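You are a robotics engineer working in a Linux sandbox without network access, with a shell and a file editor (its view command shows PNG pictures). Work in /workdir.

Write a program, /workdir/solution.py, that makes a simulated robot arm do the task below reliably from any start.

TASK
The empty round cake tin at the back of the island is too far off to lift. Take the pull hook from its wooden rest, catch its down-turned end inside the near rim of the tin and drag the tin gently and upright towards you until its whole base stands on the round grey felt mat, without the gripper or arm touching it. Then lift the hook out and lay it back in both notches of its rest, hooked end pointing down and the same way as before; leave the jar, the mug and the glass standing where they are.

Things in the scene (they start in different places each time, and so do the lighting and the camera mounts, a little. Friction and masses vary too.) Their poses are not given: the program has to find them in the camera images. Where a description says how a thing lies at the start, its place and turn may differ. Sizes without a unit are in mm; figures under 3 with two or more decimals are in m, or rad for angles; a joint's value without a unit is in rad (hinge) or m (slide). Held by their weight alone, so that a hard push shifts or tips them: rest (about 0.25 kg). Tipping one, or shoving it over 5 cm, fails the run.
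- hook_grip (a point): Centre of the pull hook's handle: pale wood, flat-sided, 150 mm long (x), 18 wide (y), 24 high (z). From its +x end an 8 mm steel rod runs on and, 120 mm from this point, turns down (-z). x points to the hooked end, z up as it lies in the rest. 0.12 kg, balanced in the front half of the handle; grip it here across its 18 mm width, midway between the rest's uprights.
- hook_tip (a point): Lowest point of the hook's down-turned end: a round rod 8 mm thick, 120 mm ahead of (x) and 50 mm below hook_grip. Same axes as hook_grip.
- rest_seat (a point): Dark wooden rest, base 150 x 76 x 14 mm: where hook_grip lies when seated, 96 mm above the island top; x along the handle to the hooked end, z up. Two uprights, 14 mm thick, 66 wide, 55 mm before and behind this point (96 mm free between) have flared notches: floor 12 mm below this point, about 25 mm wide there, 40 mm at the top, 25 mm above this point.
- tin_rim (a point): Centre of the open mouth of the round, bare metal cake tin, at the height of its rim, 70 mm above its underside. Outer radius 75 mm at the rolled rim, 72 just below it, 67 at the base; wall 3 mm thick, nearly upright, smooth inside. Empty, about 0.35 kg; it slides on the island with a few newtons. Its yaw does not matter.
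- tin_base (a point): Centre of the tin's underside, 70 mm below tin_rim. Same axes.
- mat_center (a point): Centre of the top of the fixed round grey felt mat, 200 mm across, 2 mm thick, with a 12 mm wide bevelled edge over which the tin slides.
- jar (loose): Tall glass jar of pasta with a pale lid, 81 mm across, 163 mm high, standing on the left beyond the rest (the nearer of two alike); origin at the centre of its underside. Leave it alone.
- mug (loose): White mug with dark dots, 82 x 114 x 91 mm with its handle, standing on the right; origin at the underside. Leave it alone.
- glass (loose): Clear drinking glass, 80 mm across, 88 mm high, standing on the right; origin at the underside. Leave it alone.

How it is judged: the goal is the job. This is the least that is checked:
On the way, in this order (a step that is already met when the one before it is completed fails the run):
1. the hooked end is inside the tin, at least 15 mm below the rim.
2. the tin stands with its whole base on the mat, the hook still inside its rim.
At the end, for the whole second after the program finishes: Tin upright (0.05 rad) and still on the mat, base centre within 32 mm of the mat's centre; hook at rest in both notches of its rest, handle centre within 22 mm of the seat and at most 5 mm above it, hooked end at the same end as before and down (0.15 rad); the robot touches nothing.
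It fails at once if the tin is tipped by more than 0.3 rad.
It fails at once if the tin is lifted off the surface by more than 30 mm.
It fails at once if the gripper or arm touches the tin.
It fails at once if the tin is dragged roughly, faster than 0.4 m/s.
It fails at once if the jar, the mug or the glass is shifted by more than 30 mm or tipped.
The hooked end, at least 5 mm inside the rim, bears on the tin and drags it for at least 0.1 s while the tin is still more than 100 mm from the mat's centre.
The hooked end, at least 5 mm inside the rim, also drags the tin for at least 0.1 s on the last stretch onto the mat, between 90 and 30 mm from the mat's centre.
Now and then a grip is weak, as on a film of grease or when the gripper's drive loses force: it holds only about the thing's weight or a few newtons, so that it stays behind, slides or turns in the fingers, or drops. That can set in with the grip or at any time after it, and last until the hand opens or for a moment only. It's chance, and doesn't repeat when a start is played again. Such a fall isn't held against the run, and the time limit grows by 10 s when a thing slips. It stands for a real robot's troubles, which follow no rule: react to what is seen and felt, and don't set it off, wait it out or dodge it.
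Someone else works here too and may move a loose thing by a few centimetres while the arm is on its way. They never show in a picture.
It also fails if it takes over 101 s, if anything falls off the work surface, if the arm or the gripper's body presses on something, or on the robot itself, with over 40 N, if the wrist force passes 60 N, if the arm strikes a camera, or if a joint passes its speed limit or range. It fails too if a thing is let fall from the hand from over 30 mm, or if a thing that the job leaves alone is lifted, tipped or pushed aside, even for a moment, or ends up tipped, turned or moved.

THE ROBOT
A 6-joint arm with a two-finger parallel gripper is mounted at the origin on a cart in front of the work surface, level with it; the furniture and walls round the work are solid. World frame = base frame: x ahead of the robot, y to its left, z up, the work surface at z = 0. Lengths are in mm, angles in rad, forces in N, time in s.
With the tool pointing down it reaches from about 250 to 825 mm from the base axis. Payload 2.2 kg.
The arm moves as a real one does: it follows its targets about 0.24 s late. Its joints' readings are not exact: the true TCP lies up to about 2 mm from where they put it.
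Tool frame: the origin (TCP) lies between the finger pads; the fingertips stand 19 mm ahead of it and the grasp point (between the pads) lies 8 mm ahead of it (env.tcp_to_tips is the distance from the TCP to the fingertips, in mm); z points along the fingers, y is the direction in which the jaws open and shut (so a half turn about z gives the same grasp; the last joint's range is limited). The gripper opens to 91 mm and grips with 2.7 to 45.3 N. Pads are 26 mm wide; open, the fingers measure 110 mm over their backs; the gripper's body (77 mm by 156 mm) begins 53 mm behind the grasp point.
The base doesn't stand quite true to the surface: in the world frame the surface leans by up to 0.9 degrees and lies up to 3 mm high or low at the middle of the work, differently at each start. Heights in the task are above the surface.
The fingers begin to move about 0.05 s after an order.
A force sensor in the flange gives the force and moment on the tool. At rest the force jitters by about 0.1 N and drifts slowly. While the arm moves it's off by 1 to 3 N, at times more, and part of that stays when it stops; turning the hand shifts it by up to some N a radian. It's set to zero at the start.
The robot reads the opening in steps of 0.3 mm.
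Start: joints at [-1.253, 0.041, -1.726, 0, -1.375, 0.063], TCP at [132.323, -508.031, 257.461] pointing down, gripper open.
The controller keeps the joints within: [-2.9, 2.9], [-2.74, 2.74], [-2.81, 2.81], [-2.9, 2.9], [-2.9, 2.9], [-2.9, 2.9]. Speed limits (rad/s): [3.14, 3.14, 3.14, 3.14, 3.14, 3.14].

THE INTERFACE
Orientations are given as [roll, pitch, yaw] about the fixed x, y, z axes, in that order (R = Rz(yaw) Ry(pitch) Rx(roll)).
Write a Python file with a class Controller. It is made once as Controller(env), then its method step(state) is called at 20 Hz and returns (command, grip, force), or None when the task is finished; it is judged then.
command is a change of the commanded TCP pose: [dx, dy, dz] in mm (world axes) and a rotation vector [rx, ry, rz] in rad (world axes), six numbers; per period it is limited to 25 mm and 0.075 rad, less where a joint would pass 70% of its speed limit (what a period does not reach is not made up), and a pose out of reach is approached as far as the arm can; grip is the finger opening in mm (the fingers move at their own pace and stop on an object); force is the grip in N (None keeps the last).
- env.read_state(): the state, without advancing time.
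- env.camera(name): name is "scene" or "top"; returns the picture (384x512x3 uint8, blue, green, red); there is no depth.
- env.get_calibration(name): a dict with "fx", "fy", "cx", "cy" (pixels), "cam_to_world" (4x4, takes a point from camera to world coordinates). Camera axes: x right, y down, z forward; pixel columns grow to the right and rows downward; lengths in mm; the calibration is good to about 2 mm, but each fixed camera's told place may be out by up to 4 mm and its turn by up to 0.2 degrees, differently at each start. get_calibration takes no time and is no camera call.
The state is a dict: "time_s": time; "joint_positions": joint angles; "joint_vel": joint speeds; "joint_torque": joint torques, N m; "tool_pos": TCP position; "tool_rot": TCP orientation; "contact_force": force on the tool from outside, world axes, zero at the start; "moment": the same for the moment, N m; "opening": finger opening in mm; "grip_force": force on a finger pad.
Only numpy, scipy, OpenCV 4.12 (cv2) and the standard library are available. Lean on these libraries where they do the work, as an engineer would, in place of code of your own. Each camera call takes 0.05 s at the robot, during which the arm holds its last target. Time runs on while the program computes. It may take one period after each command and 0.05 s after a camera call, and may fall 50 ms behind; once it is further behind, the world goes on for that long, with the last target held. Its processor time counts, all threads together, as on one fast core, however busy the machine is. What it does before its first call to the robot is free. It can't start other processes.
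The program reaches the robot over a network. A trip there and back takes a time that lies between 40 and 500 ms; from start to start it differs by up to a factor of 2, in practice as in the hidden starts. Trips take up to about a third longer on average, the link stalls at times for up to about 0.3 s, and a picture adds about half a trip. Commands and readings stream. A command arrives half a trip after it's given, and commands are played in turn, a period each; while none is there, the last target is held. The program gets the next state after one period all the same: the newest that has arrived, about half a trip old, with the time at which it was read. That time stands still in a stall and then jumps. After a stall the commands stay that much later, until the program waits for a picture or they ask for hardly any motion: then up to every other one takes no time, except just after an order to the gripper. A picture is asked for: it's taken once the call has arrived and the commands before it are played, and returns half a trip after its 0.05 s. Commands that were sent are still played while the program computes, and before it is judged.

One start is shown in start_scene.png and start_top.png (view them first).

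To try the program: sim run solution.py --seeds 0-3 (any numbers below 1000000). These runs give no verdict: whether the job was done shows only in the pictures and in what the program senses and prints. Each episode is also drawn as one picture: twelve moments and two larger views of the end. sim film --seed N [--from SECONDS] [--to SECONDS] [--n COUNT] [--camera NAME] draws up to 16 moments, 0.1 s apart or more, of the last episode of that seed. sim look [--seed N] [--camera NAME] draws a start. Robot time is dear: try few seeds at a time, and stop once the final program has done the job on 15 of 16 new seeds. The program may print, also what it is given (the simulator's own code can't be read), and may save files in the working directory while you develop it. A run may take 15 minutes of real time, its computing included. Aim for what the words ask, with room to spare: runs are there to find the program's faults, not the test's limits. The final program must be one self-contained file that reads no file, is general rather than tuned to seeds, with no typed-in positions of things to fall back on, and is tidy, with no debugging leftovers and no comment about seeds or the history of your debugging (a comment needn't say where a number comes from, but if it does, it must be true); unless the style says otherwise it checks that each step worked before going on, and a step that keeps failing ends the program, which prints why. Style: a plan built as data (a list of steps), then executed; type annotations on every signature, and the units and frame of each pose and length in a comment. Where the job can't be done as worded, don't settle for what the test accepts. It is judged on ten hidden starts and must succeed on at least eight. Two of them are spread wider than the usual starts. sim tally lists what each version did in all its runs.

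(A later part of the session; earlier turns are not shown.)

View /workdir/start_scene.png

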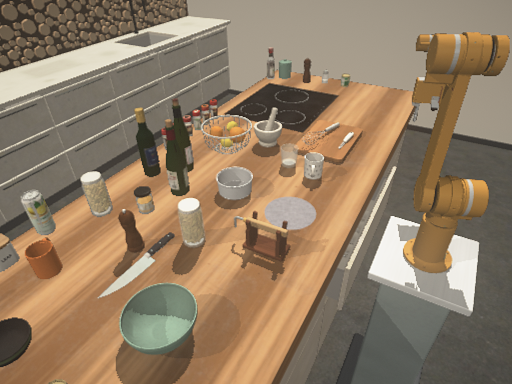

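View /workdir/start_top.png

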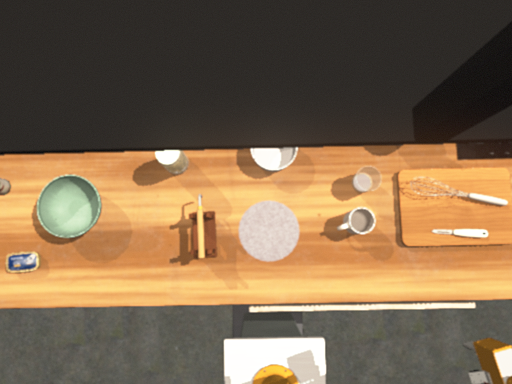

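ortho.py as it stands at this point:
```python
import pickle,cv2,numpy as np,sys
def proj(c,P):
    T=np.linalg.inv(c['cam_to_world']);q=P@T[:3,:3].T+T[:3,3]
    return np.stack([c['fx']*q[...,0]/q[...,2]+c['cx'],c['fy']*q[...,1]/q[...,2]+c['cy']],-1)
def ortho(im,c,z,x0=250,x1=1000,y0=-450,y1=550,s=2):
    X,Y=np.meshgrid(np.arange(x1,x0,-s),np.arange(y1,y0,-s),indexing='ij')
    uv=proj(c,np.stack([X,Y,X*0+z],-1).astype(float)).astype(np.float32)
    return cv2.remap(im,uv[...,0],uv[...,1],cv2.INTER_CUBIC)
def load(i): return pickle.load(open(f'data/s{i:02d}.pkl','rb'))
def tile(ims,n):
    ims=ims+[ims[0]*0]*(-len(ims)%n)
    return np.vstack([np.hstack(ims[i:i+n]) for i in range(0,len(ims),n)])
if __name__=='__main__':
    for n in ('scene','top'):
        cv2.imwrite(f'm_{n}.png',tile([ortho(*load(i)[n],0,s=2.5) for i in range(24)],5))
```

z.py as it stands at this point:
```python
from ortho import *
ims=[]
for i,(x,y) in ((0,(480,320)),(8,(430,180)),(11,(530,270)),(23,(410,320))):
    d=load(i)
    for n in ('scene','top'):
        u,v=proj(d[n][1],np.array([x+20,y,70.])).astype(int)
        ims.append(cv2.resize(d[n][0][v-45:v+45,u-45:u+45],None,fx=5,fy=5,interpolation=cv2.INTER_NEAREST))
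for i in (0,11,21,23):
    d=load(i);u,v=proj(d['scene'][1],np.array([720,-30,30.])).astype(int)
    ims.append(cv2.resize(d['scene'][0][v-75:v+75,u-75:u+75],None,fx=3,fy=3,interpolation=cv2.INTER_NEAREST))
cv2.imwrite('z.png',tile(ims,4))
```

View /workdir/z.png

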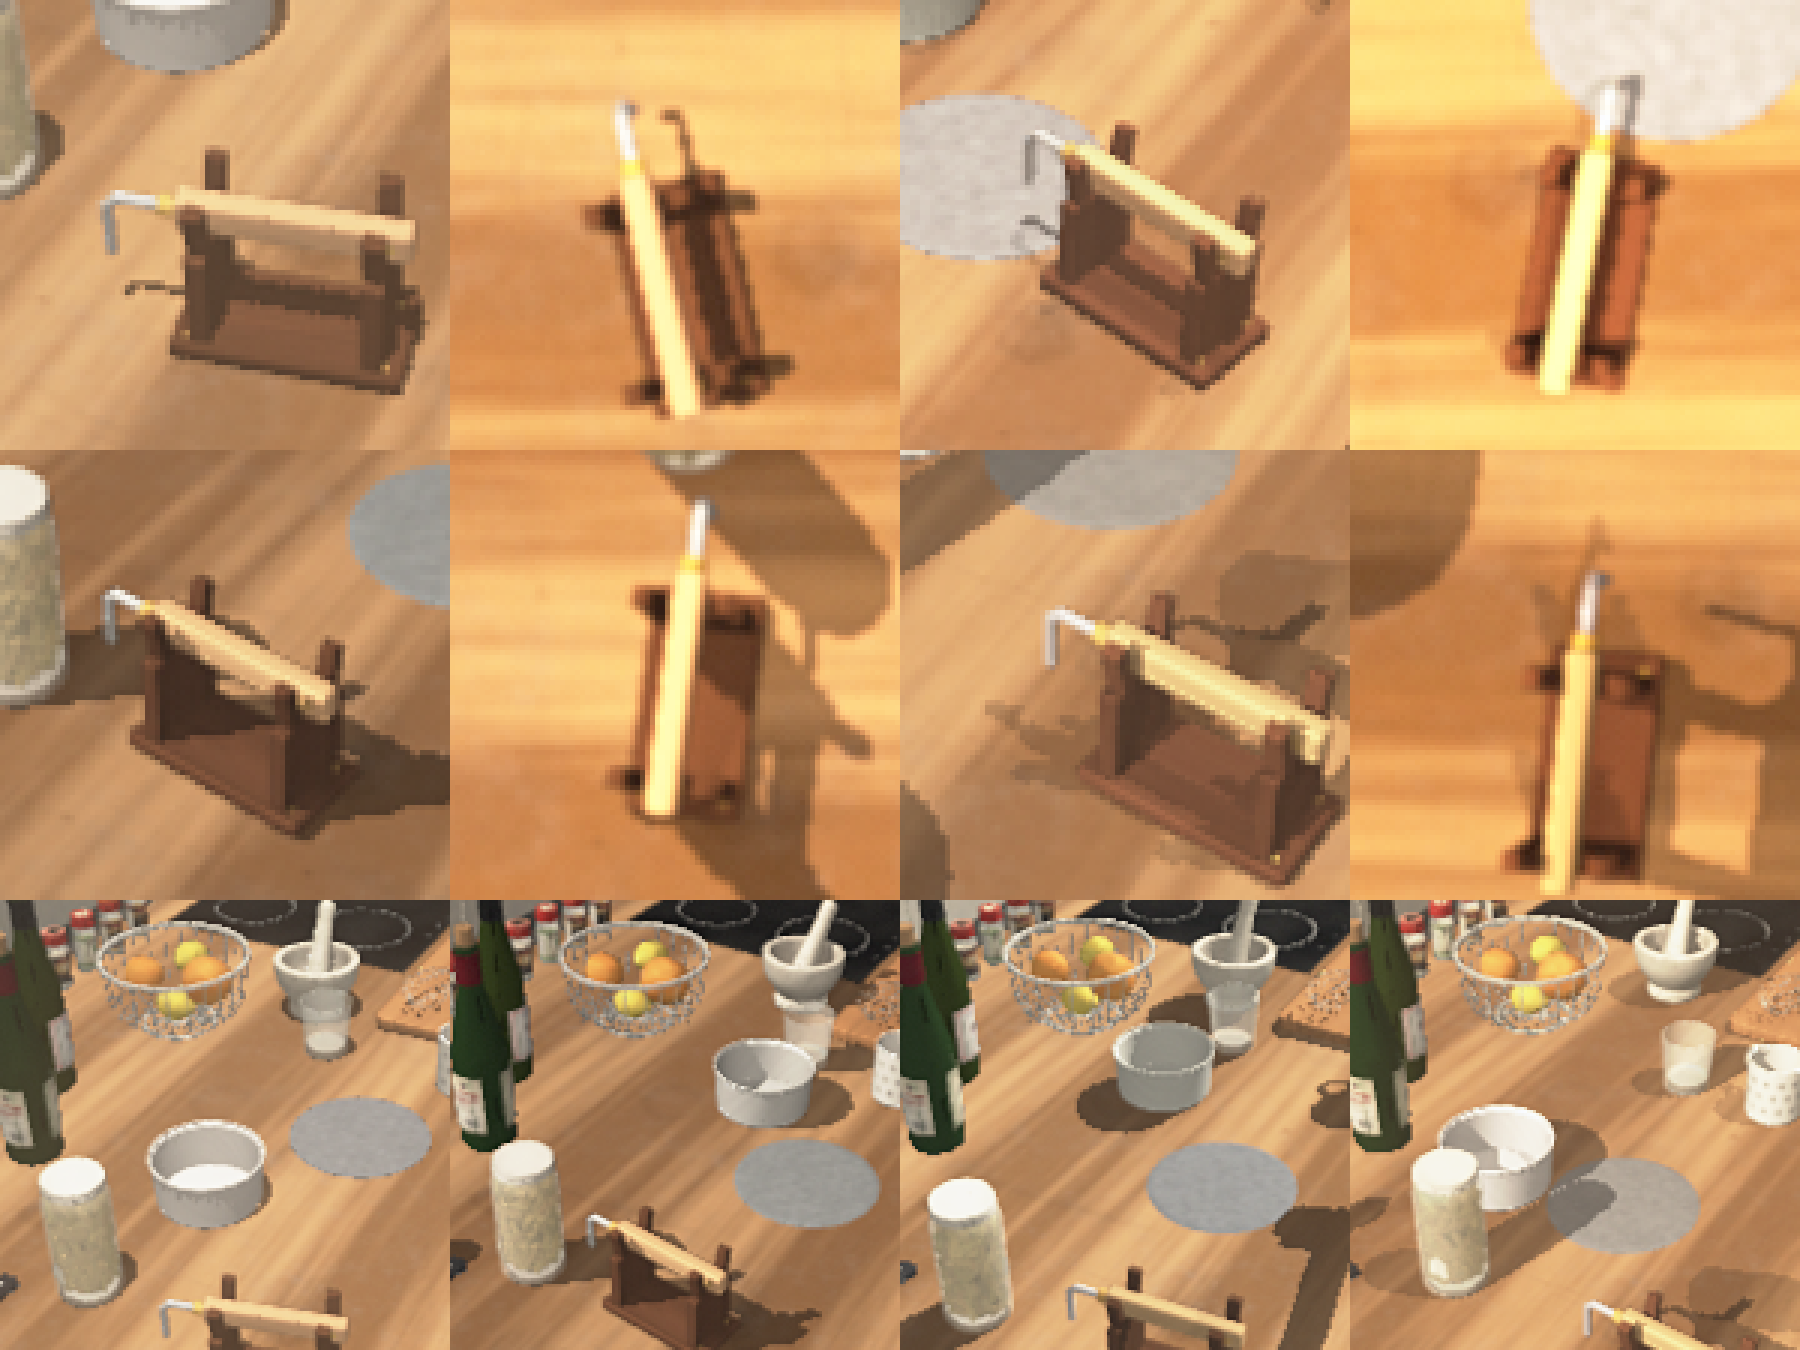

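```bash
cd /workdir; cat > z.py <<'E'
from ortho import *
rows=[]
for i in (0,5,11,13,23):
    d=load(i);r=[]
    for n in ('scene','top'):
        u,v=proj(d[n][1],np.array([550,200,50.])).astype(int)
        im=d[n][0][v-70:v+70,u-70:u+70]
        f=im.astype(np.float32)+1
        hsv=cv2.cvtColor(f/256,cv2.COLOR_BGR2HSV)
        h=(hsv[...,0]+180)%360-180
        r+=[im,cv2.applyColorMap(np.clip((h-10)*255/45,0,255).astype(np.uint8),cv2.COLORMAP_TURBO),cv2.applyColorMap((hsv[...,1]*255/0.8).clip(0,255).astype(np.uint8),cv2.COLORMAP_TURBO)]
    rows+= [cv2.resize(x,None,fx=2.3,fy=2.3,interpolation=cv2.INTER_NEAREST) for x in r]
cv2.imwrite('z.png',tile(rows,6))
E
python3 z.py
```

View /workdir/z.png

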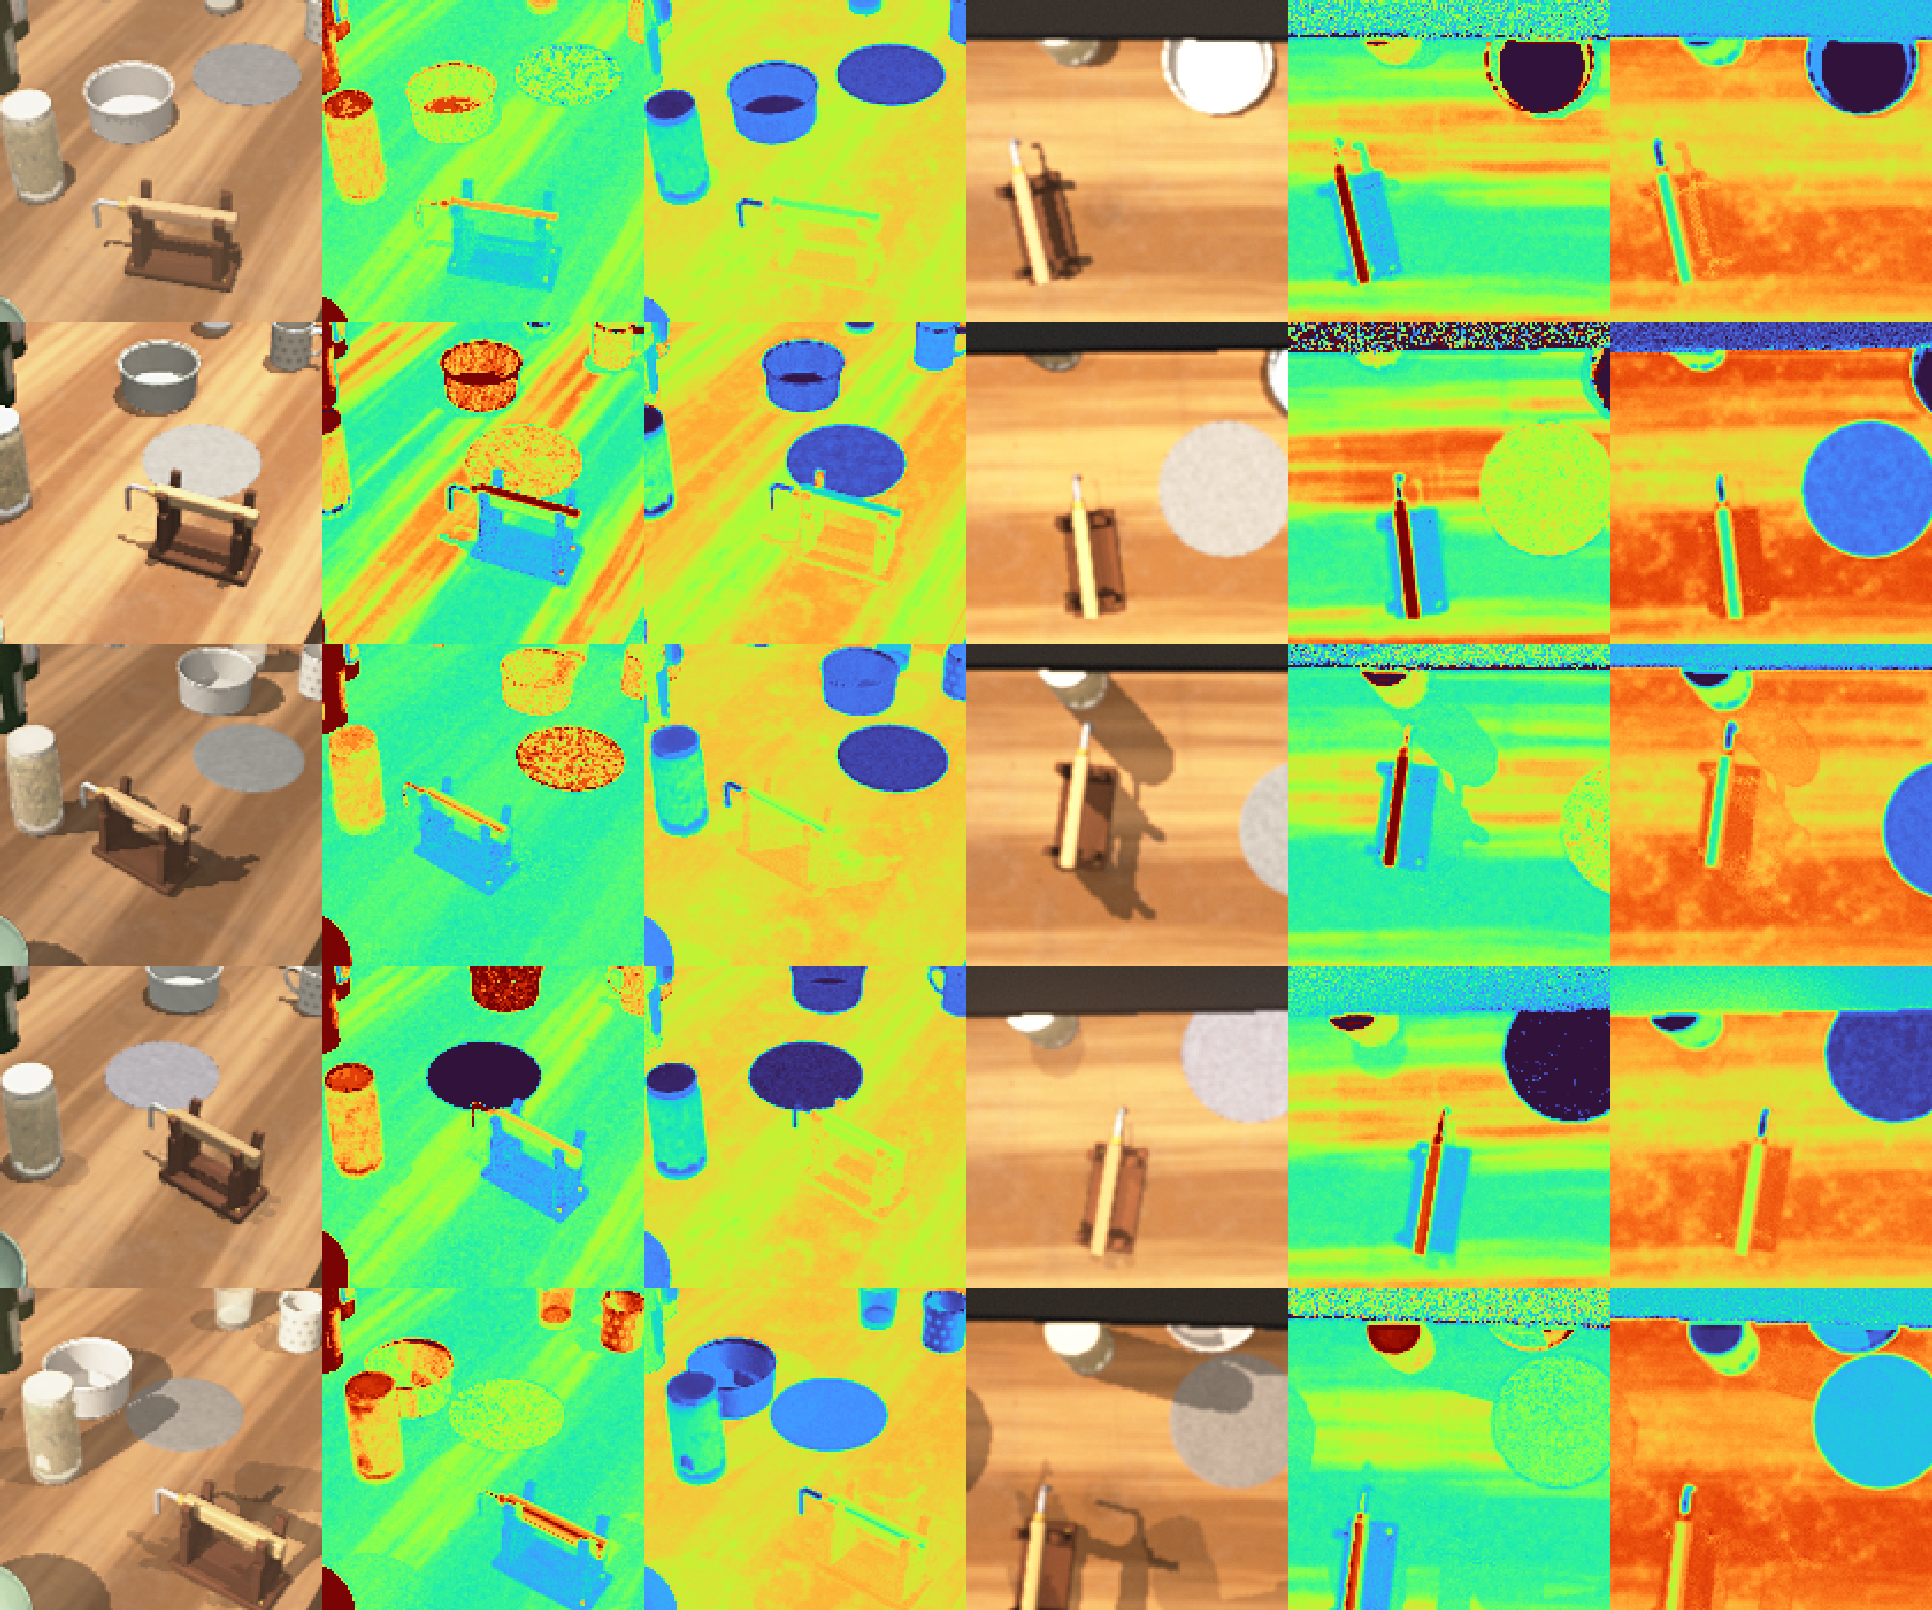

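```bash
cd /workdir; cat > vis.py <<'E'
from __future__ import annotations
import itertools
from dataclasses import dataclass
import cv2
import numpy as np
from scipy.optimize import minimize
from scipy.spatial.transform import Rotation
Array = np.ndarray

WORK_X = (300.0, 920.0)
WORK_Y = (-450.0, 560.0)

def pose(position, rotation=None):
    out = np.eye(4)
    out[:3, 3] = position
    if rotation is not None:
        out[:3, :3] = rotation
    return out
def turn(axis, angle):
    return pose((0, 0, 0), Rotation.from_euler(axis, angle).as_matrix())
def upright(x, y, z, yaw=0.0):
    return pose((x, y, z)) @ turn("z", yaw)
def apply(frame, points):
    return points @ frame[:3, :3].T + frame[:3, 3]
def box(x, y, z):
    return np.array(list(itertools.product(x, y, z)), float)
def lathe(*rings):
    a = np.linspace(0, 2 * np.pi, 32, endpoint=False)
    return np.vstack([np.c_[r * np.cos(a), r * np.sin(a), np.full_like(a, z)] for r, z in rings])

MAT = [lathe((100, 1))]
TIN = [lathe((67, 0), (72, 64)), lathe((75, 66), (75, 69))]
JAR = [lathe((40, 0), (40, 163))]
CUP = [lathe((38, 0), (41, 90))]
REST = [box((-75, 75), (-38, 38), (0, 14))]
for _x in ((-62, -48), (48, 62)):
    REST.append(box(_x, (-33, 33), (14, 84)))
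    for _s in (-1, 1):
        REST.append(np.vstack([box(_x, (_s * 12.5, _s * 25), (84,)), box(_x, (_s * 20, _s * 32), (121,))]))

class View:
    def __init__(self, image, calibration):
        self.image = image
        k = np.array([[calibration["fx"], 0, calibration["cx"]], [0, calibration["fy"], calibration["cy"]], [0, 0, 1]])
        self.eye = np.asarray(calibration["cam_to_world"])[:3, 3]
        self.matrix = (k @ np.linalg.inv(calibration["cam_to_world"])[:3]).astype(np.float32)
        hue, sat, val = cv2.split(cv2.cvtColor((image.astype(np.float32) + 1) / 256, cv2.COLOR_BGR2HSV))
        hue = (hue + 180) % 360 - 180
        grid = self.project(box(np.linspace(*WORK_X, 30), np.linspace(*WORK_Y, 40), (0,)))
        h, s, v = (sample(c, grid) for c in (hue, sat, val))
        wood = (s > 0.35) & (v > 0.35)
        wood_hue, wood_sat = np.percentile(h[wood], 15), np.median(s[wood])
        lit = np.clip((val - 0.26) / 0.06, 0, 1)
        self.grey = np.clip((0.85 - sat / wood_sat) / 0.4, 0, 1)
        self.red = np.clip((wood_hue - 1.5 - hue) / 4, 0, 1) * (1 - self.grey)
        self.pale = np.log(image[..., :2].astype(np.float32).mean(2) + 10)
        dark = cv2.morphologyEx((val < 0.3).astype(np.uint8), cv2.MORPH_OPEN, np.ones((41, 41), np.uint8))
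        self.open = 1 - cv2.dilate(dark, np.ones((9, 9), np.uint8)).astype(np.float32)
    def project(self, points):
        q = points.astype(np.float32) @ self.matrix[:, :3].T + self.matrix[:, 3]
        return q[..., :2] / q[..., 2:]

def sample(image, pixels):
    flat = np.ascontiguousarray(pixels, np.float32).reshape(-1, 2)
    n = len(flat)
    padded = np.zeros((-(-n // 512) * 512, 2), np.float32); padded[:n] = flat
    out = cv2.remap(image, padded.reshape(-1, 512, 2), None, cv2.INTER_LINEAR, borderMode=cv2.BORDER_REPLICATE)
    return out.reshape(-1, *image.shape[2:])[:n].reshape(pixels.shape[:-1] + image.shape[2:])

def outline(view, parts, frame, spacing, hiders=()):
    """Points (model frame) on the silhouette, and its outward normals (image)."""
    hulls, points, normals = [], [], []
    for part in parts:
        px = view.project(apply(frame, part))
        order = cv2.convexHull(px, returnPoints=False).ravel()
        loop = np.r_[order, order[0]]
        edges = np.diff(px[loop], axis=0)
        lengths = np.linalg.norm(edges, axis=1)
        ends = np.r_[0, np.cumsum(lengths)]
        at = np.arange(spacing / 2, ends[-1], spacing)
        i = np.searchsorted(ends, at) - 1
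        share = ((at - ends[i]) / lengths[i])[:, None]
        points.append(part[loop[i]] * (1 - share) + part[loop[i + 1]] * share)
        normals.append(edges[i, ::-1] * (1, -1) / lengths[i, None])
        hulls.append(px[order])
    points, normals = np.vstack(points), np.vstack(normals)
    px = view.project(apply(frame, points))
    hulls += [cv2.convexHull(view.project(h)) for h in hiders]
    keep = [all(cv2.pointPolygonTest(h, p.tolist(), False) < 0 for h in hulls) for p in px + 1.5 * normals]
    return points[keep], normals[keep].astype(np.float32)

def contrast(view, feature, points, normals, reach):
    px = view.project(points)
    image = getattr(view, feature)
    return (sample(image, px - reach * normals) - sample(image, px + reach * normals)) * sample(view.open, px)

def search(views, parts, feature, xr, yr, yaws=(0.0,), hiders=(), pitch=8.0):
    tile = 160.0
    found = []
    for x0, y0, yaw in itertools.product(np.arange(*xr, tile), np.arange(*yr, tile), yaws):
        grid = box(np.arange(x0, min(x0 + tile, xr[1]), pitch), np.arange(y0, min(y0 + tile, yr[1]), pitch), (0,))
        score = 0
        for view in views:
            points, normals = outline(view, parts, upright(*grid.mean(0), yaw), 5.0)
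            score = score + contrast(view, feature, apply(turn("z", yaw), points) + grid[:, None], normals, 2.0).mean(1)
        found.append(np.c_[grid[:, :2], np.full(len(grid), yaw), score / len(views)])
    found = np.vstack(found)
    return found[np.argsort(-found[:, 3])]

def refine(view, parts, feature, start, turns=False, hiders=(), z=0.0):
    p = np.array(start[:3], float)
    for reach in (2.0, 1.0):
        points, normals = outline(view, parts, upright(p[0], p[1], z, p[2]), 1.5, hiders)
        n = 3 if turns else 2
        def cost(d):
            q = p.copy(); q[:n] += d * (1, 1, 0.01)[:n]
            return -contrast(view, feature, apply(upright(q[0], q[1], z, q[2]), points), normals, reach).mean()
        r = minimize(cost, np.zeros(n), method="Nelder-Mead", options=dict(initial_simplex=np.vstack([np.zeros(n), 3 * np.eye(n)]), xatol=0.1, fatol=1e-3))
        p[:n] += r.x * (1, 1, 0.01)[:n]
    return p, -r.fun
E
cat > t1.py <<'E'
from vis import *
from ortho import load,tile
import time
np.set_printoptions(precision=2,suppress=True,linewidth=200)
ims=[]
def draw(im,v,parts,fr,col,k):
    p,n=outline(v,parts,fr,1.5)
    for q in v.project(apply(fr,p)): cv2.circle(im,tuple(((q+.5)*k).astype(int).tolist()),1,col,-1)
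def peaks(f,n,d=70):
    o=[]
    while len(o)<n and len(f):
        o.append(f[0]); f=f[np.linalg.norm(f[:,:2]-f[0,:2],axis=1)>d]
    return np.array(o)
for i in range(24):
    d=load(i);t=time.process_time()
    S,T=View(*d['scene']),View(*d['top'])
    m=peaks(search([S,T],MAT,'grey',WORK_X,WORK_Y),2)
    tn=peaks(search([S],TIN,'grey',WORK_X,WORK_Y),2)
    j=peaks(search([S],JAR,'grey',WORK_X,WORK_Y),2)
    c=peaks(search([S,T],CUP,'grey',WORK_X,(-500,0)),4)
    t1=time.process_time()-t
    r=peaks(search([S,T],REST,'red',(300,700),(50,560),np.arange(-.75,.76,.15)),2)
    t2=time.process_time()-t
    ms,mt=refine(S,MAT,'grey',m[0]),refine(T,MAT,'grey',m[0])
    ts=refine(S,TIN,'grey',tn[0])
    rs,rt=refine(S,REST,'red',r[0],True),refine(T,REST,'red',r[0],True)
    print(i,'%.2f %.2f %.2f'%(t1,t2,time.process_time()-t),'mat',m[:,3],mt[0][:2],(ms[0]-mt[0])[:2],'tin',tn[:,3],ts[0][:2],'jar',j[:,3],'cup',c[:,3],'rest',r[:,3],rt[0],rs[0]-rt[0])
    im=cv2.resize(S.image,None,fx=2,fy=2,interpolation=cv2.INTER_NEAREST)
    draw(im,S,MAT,upright(*ms[0][:2],0),(255,0,0),2);draw(im,S,TIN,upright(*ts[0][:2],0),(0,0,255),2);draw(im,S,JAR,upright(*j[0][:2],0),(0,255,0),2)
    for q in c[:2]:draw(im,S,CUP,upright(*q[:2],0),(255,0,255),2)
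    draw(im,S,REST,upright(*rs[0][:2],0,rs[0][2]),(255,255,0),2)
    ims.append(im[250:610,320:720])
cv2.imwrite('z.png',tile(ims,5))
E
OMP_NUM_THREADS=1 OPENBLAS_NUM_THREADS=1 python3 t1.py
```

View /workdir/z.png

```text
0 0.09 0.31 0.34 mat [0.95 0.29] [ 575.72 -133.16] [-11.27   2.57] tin [0.94 0.5 ] [685.3   76.28] jar [0.81 0.58] cup [0.76 0.43 0.33 0.26] rest [0.36 0.12] [460.37 326.59   0.25] [-7.18 -4.34  0.03]
1 0.09 0.31 0.33 mat [0.96 0.28] [502.51  91.4 ] [3.25 0.21] tin [0.99 0.45] [720.86   2.12] jar [0.72 0.55] cup [0.87 0.44 0.41 0.23] rest [0.59 0.14] [356.12 321.54   0.2 ] [ 5.93 -7.1   0.04]
2 0.09 0.32 0.34 mat [0.88 0.26] [ 613.82 -111.66] [-8.63 14.47] tin [0.98 0.51] [786.78  20.63] jar [0.87 0.62] cup [0.8  0.47 0.31 0.28] rest [0.58 0.18] [481.75 268.21   0.04] [-5.25  3.82  0.05]
3 0.09 0.31 0.33 mat [0.75 0.26] [658.28  -4.29] [3.59 4.15] tin [0.89 0.49] [ 781.43 -128.35] jar [0.85 0.59] cup [0.9  0.48 0.27 0.22] rest [0.61 0.18] [380.15 347.88  -0.07] [ 1.46  5.19 -0.02]
4 0.09 0.31 0.33 mat [0.65 0.27] [703.77  87.65] [ 7.24 -2.53] tin [0.99 0.51] [ 764.2  -118.97] jar [0.67 0.56] cup [0.8  0.37 0.36 0.24] rest [0.69 0.2 ] [513.7  258.24   0.31] [ 5.99 -5.35  0.05]
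5 0.09 0.31 0.33 mat [0.92 0.28] [548.34  65.39] [5.14 1.29] tin [0.98 0.49] [717.17 -75.7 ] jar [0.64 0.53] cup [0.87 0.4  0.4  0.2 ] rest [0.69 0.17] [443.92 258.47   0.12] [ 6.01 -5.15  0.06]
6 0.08 0.30 0.33 mat [0.97 0.28] [558.3  54.7] [ 4.64 -1.77] tin [0.97 0.49] [758.95 115.87] jar [0.68 0.55] cup [0.9  0.42 0.19 0.14] rest [0.37 0.14] [453.26 326.02  -0.37] [ 7.33 -5.25 -0.01]
7 0.09 0.32 0.34 mat [0.66 0.2 ] [696.58  78.77] [-4.51  1.77] tin [0.93 0.53] [ 775.25 -143.29] jar [0.73 0.59] cup [0.87 0.35 0.3  0.21] rest [0.61 0.16] [544.41 254.36  -0.16] [-3.26 -3.74  0.01]
8 0.09 0.31 0.34 mat [0.86 0.27] [605.93 116.92] [ 6.04 -0.91] tin [0.94 0.58] [798.8  -50.13] jar [0.73 0.61] cup [0.92 0.47 0.39 0.25] rest [0.72 0.22] [423.97 180.59  -0.21] [ 7.17 -3.93  0.02]
9 0.09 0.31 0.34 mat [0.79 0.26] [ 688.89 -146.73] [-8.37  6.58] tin [0.78 0.49] [721.2   53.92] jar [0.7  0.57] cup [0.89 0.43 0.29 0.23] rest [0.67 0.22] [445.08 244.23  -0.02] [-7.9   1.03  0.03]
10 0.09 0.31 0.34 mat [0.99 0.32] [535.1  -67.09] [-1.09 -0.36] tin [0.96 0.5 ] [733.28 -76.57] jar [0.6  0.55] cup [0.92 0.43 0.37 0.37] rest [0.66 0.21] [443.14 218.36   0.25] [ 0.44 -4.79  0.02]
11 0.09 0.31 0.34 mat [1.   0.31] [525.03 -52.52] [0.51 4.38] tin [0.82 0.5 ] [ 672.49 -187.65] jar [0.79 0.55] cup [0.91 0.49 0.43 0.33] rest [0.53 0.16] [538.09 268.79  -0.07] [ 4.28 -1.52 -0.03]
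12 0.09 0.32 0.34 mat [0.94 0.27] [628.48  34.92] [ 1.64 -5.96] tin [0.93 0.48] [ 746.09 -154.43] jar [0.7  0.57] cup [0.89 0.47 0.4  0.26] rest [0.56 0.17] [377.71 247.85  -0.4 ] [ 0.12 -6.24 -0.04]
13 0.09 0.32 0.34 mat [0.83 0.3 ] [656.35  27.83] [-2.84 -1.16] tin [0.81 0.5 ] [ 748.55 -218.96] jar [0.89 0.58] cup [0.87 0.41 0.22 0.21] rest [0.73 0.19] [454.05 226.99  -0.18] [-2.78 -4.79  0.02]
14 0.09 0.32 0.35 mat [0.84 0.26] [692.1   24.68] [ 4.22 -1.  ] tin [0.92 0.48] [ 782.09 -141.36] jar [0.76 0.56] cup [0.88 0.47 0.42 0.25] rest [0.27 0.11] [449.46 368.81   0.2 ] [1.37 4.54 0.01]
15 0.09 0.32 0.34 mat [0.92 0.29] [576.25 -78.24] [-7.14  6.79] tin [0.85 0.5 ] [778.04  79.78] jar [0.61 0.53] cup [0.73 0.44 0.32 0.22] rest [0.66 0.21] [558.03 205.73   0.22] [-3.25 -3.2   0.05]
16 0.09 0.31 0.33 mat [0.71 0.28] [656.75   2.95] [1.69 8.11] tin [0.89 0.48] [ 715.89 -147.1 ] jar [0.78 0.53] cup [0.91 0.47 0.45 0.25] rest [0.61 0.18] [526.87 239.14  -0.24] [ 4.88  5.28 -0.04]
17 0.09 0.31 0.34 mat [0.89 0.28] [610.88  17.76] [6.91 1.23] tin [0.99 0.46] [ 754.46 -172.86] jar [0.69 0.6 ] cup [0.76 0.39 0.39 0.2 ] rest [0.4  0.13] [389.59 424.35  -0.21] [ 7.3  -7.01  0.02]
18 0.09 0.31 0.34 mat [1.   0.28] [501.49 -91.75] [-5.07 -0.84] tin [0.94 0.51] [717.77  -4.23] jar [0.73 0.56] cup [0.92 0.43 0.42 0.36] rest [0.54 0.16] [564.32 217.54  -0.11] [  1.5  -10.13  -0.03]
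19 0.09 0.32 0.34 mat [0.96 0.26] [593.44 -34.68] [-4.48 -3.21] tin [0.96 0.51] [790.81 -78.66] jar [0.81 0.56] cup [0.85 0.44 0.38 0.29] rest [0.6  0.16] [467.4  381.37   0.36] [-2.93 -6.58  0.  ]
20 0.09 0.32 0.35 mat [0.94 0.27] [502.  -69.2] [ 1.71 -8.51] tin [0.98 0.53] [ 682.   -133.06] jar [0.81 0.63] cup [0.93 0.42 0.39 0.35] rest [0.56 0.18] [372.34 377.24  -0.24] [  1.26 -10.65   0.03]
21 0.09 0.33 0.35 mat [1.   0.28] [562.43  -8.03] [ 0.65 -1.39] tin [0.84 0.5 ] [ 755.54 -188.54] jar [0.82 0.54] cup [0.85 0.36 0.35 0.25] rest [0.52 0.15] [446.53 322.89   0.12] [-0.29  0.52  0.01]
22 0.09 0.33 0.36 mat [0.7  0.21] [618.46 -23.31] [-8.15  8.61] tin [0.91 0.44] [ 780.65 -131.07] jar [0.66 0.53] cup [0.89 0.47 0.29 0.23] rest [0.49 0.19] [478.21 173.82   0.09] [-7.84 10.1   0.03]
23 0.09 0.34 0.36 mat [0.95 0.3 ] [603.17  47.93] [-3.15  0.89] tin [0.8  0.48] [770.39  82.42] jar [0.61 0.6 ] cup [0.94 0.64 0.21 0.17] rest [0.61 0.19] [376.04 317.88  -0.05] [-4.14  0.52 -0.01]
```

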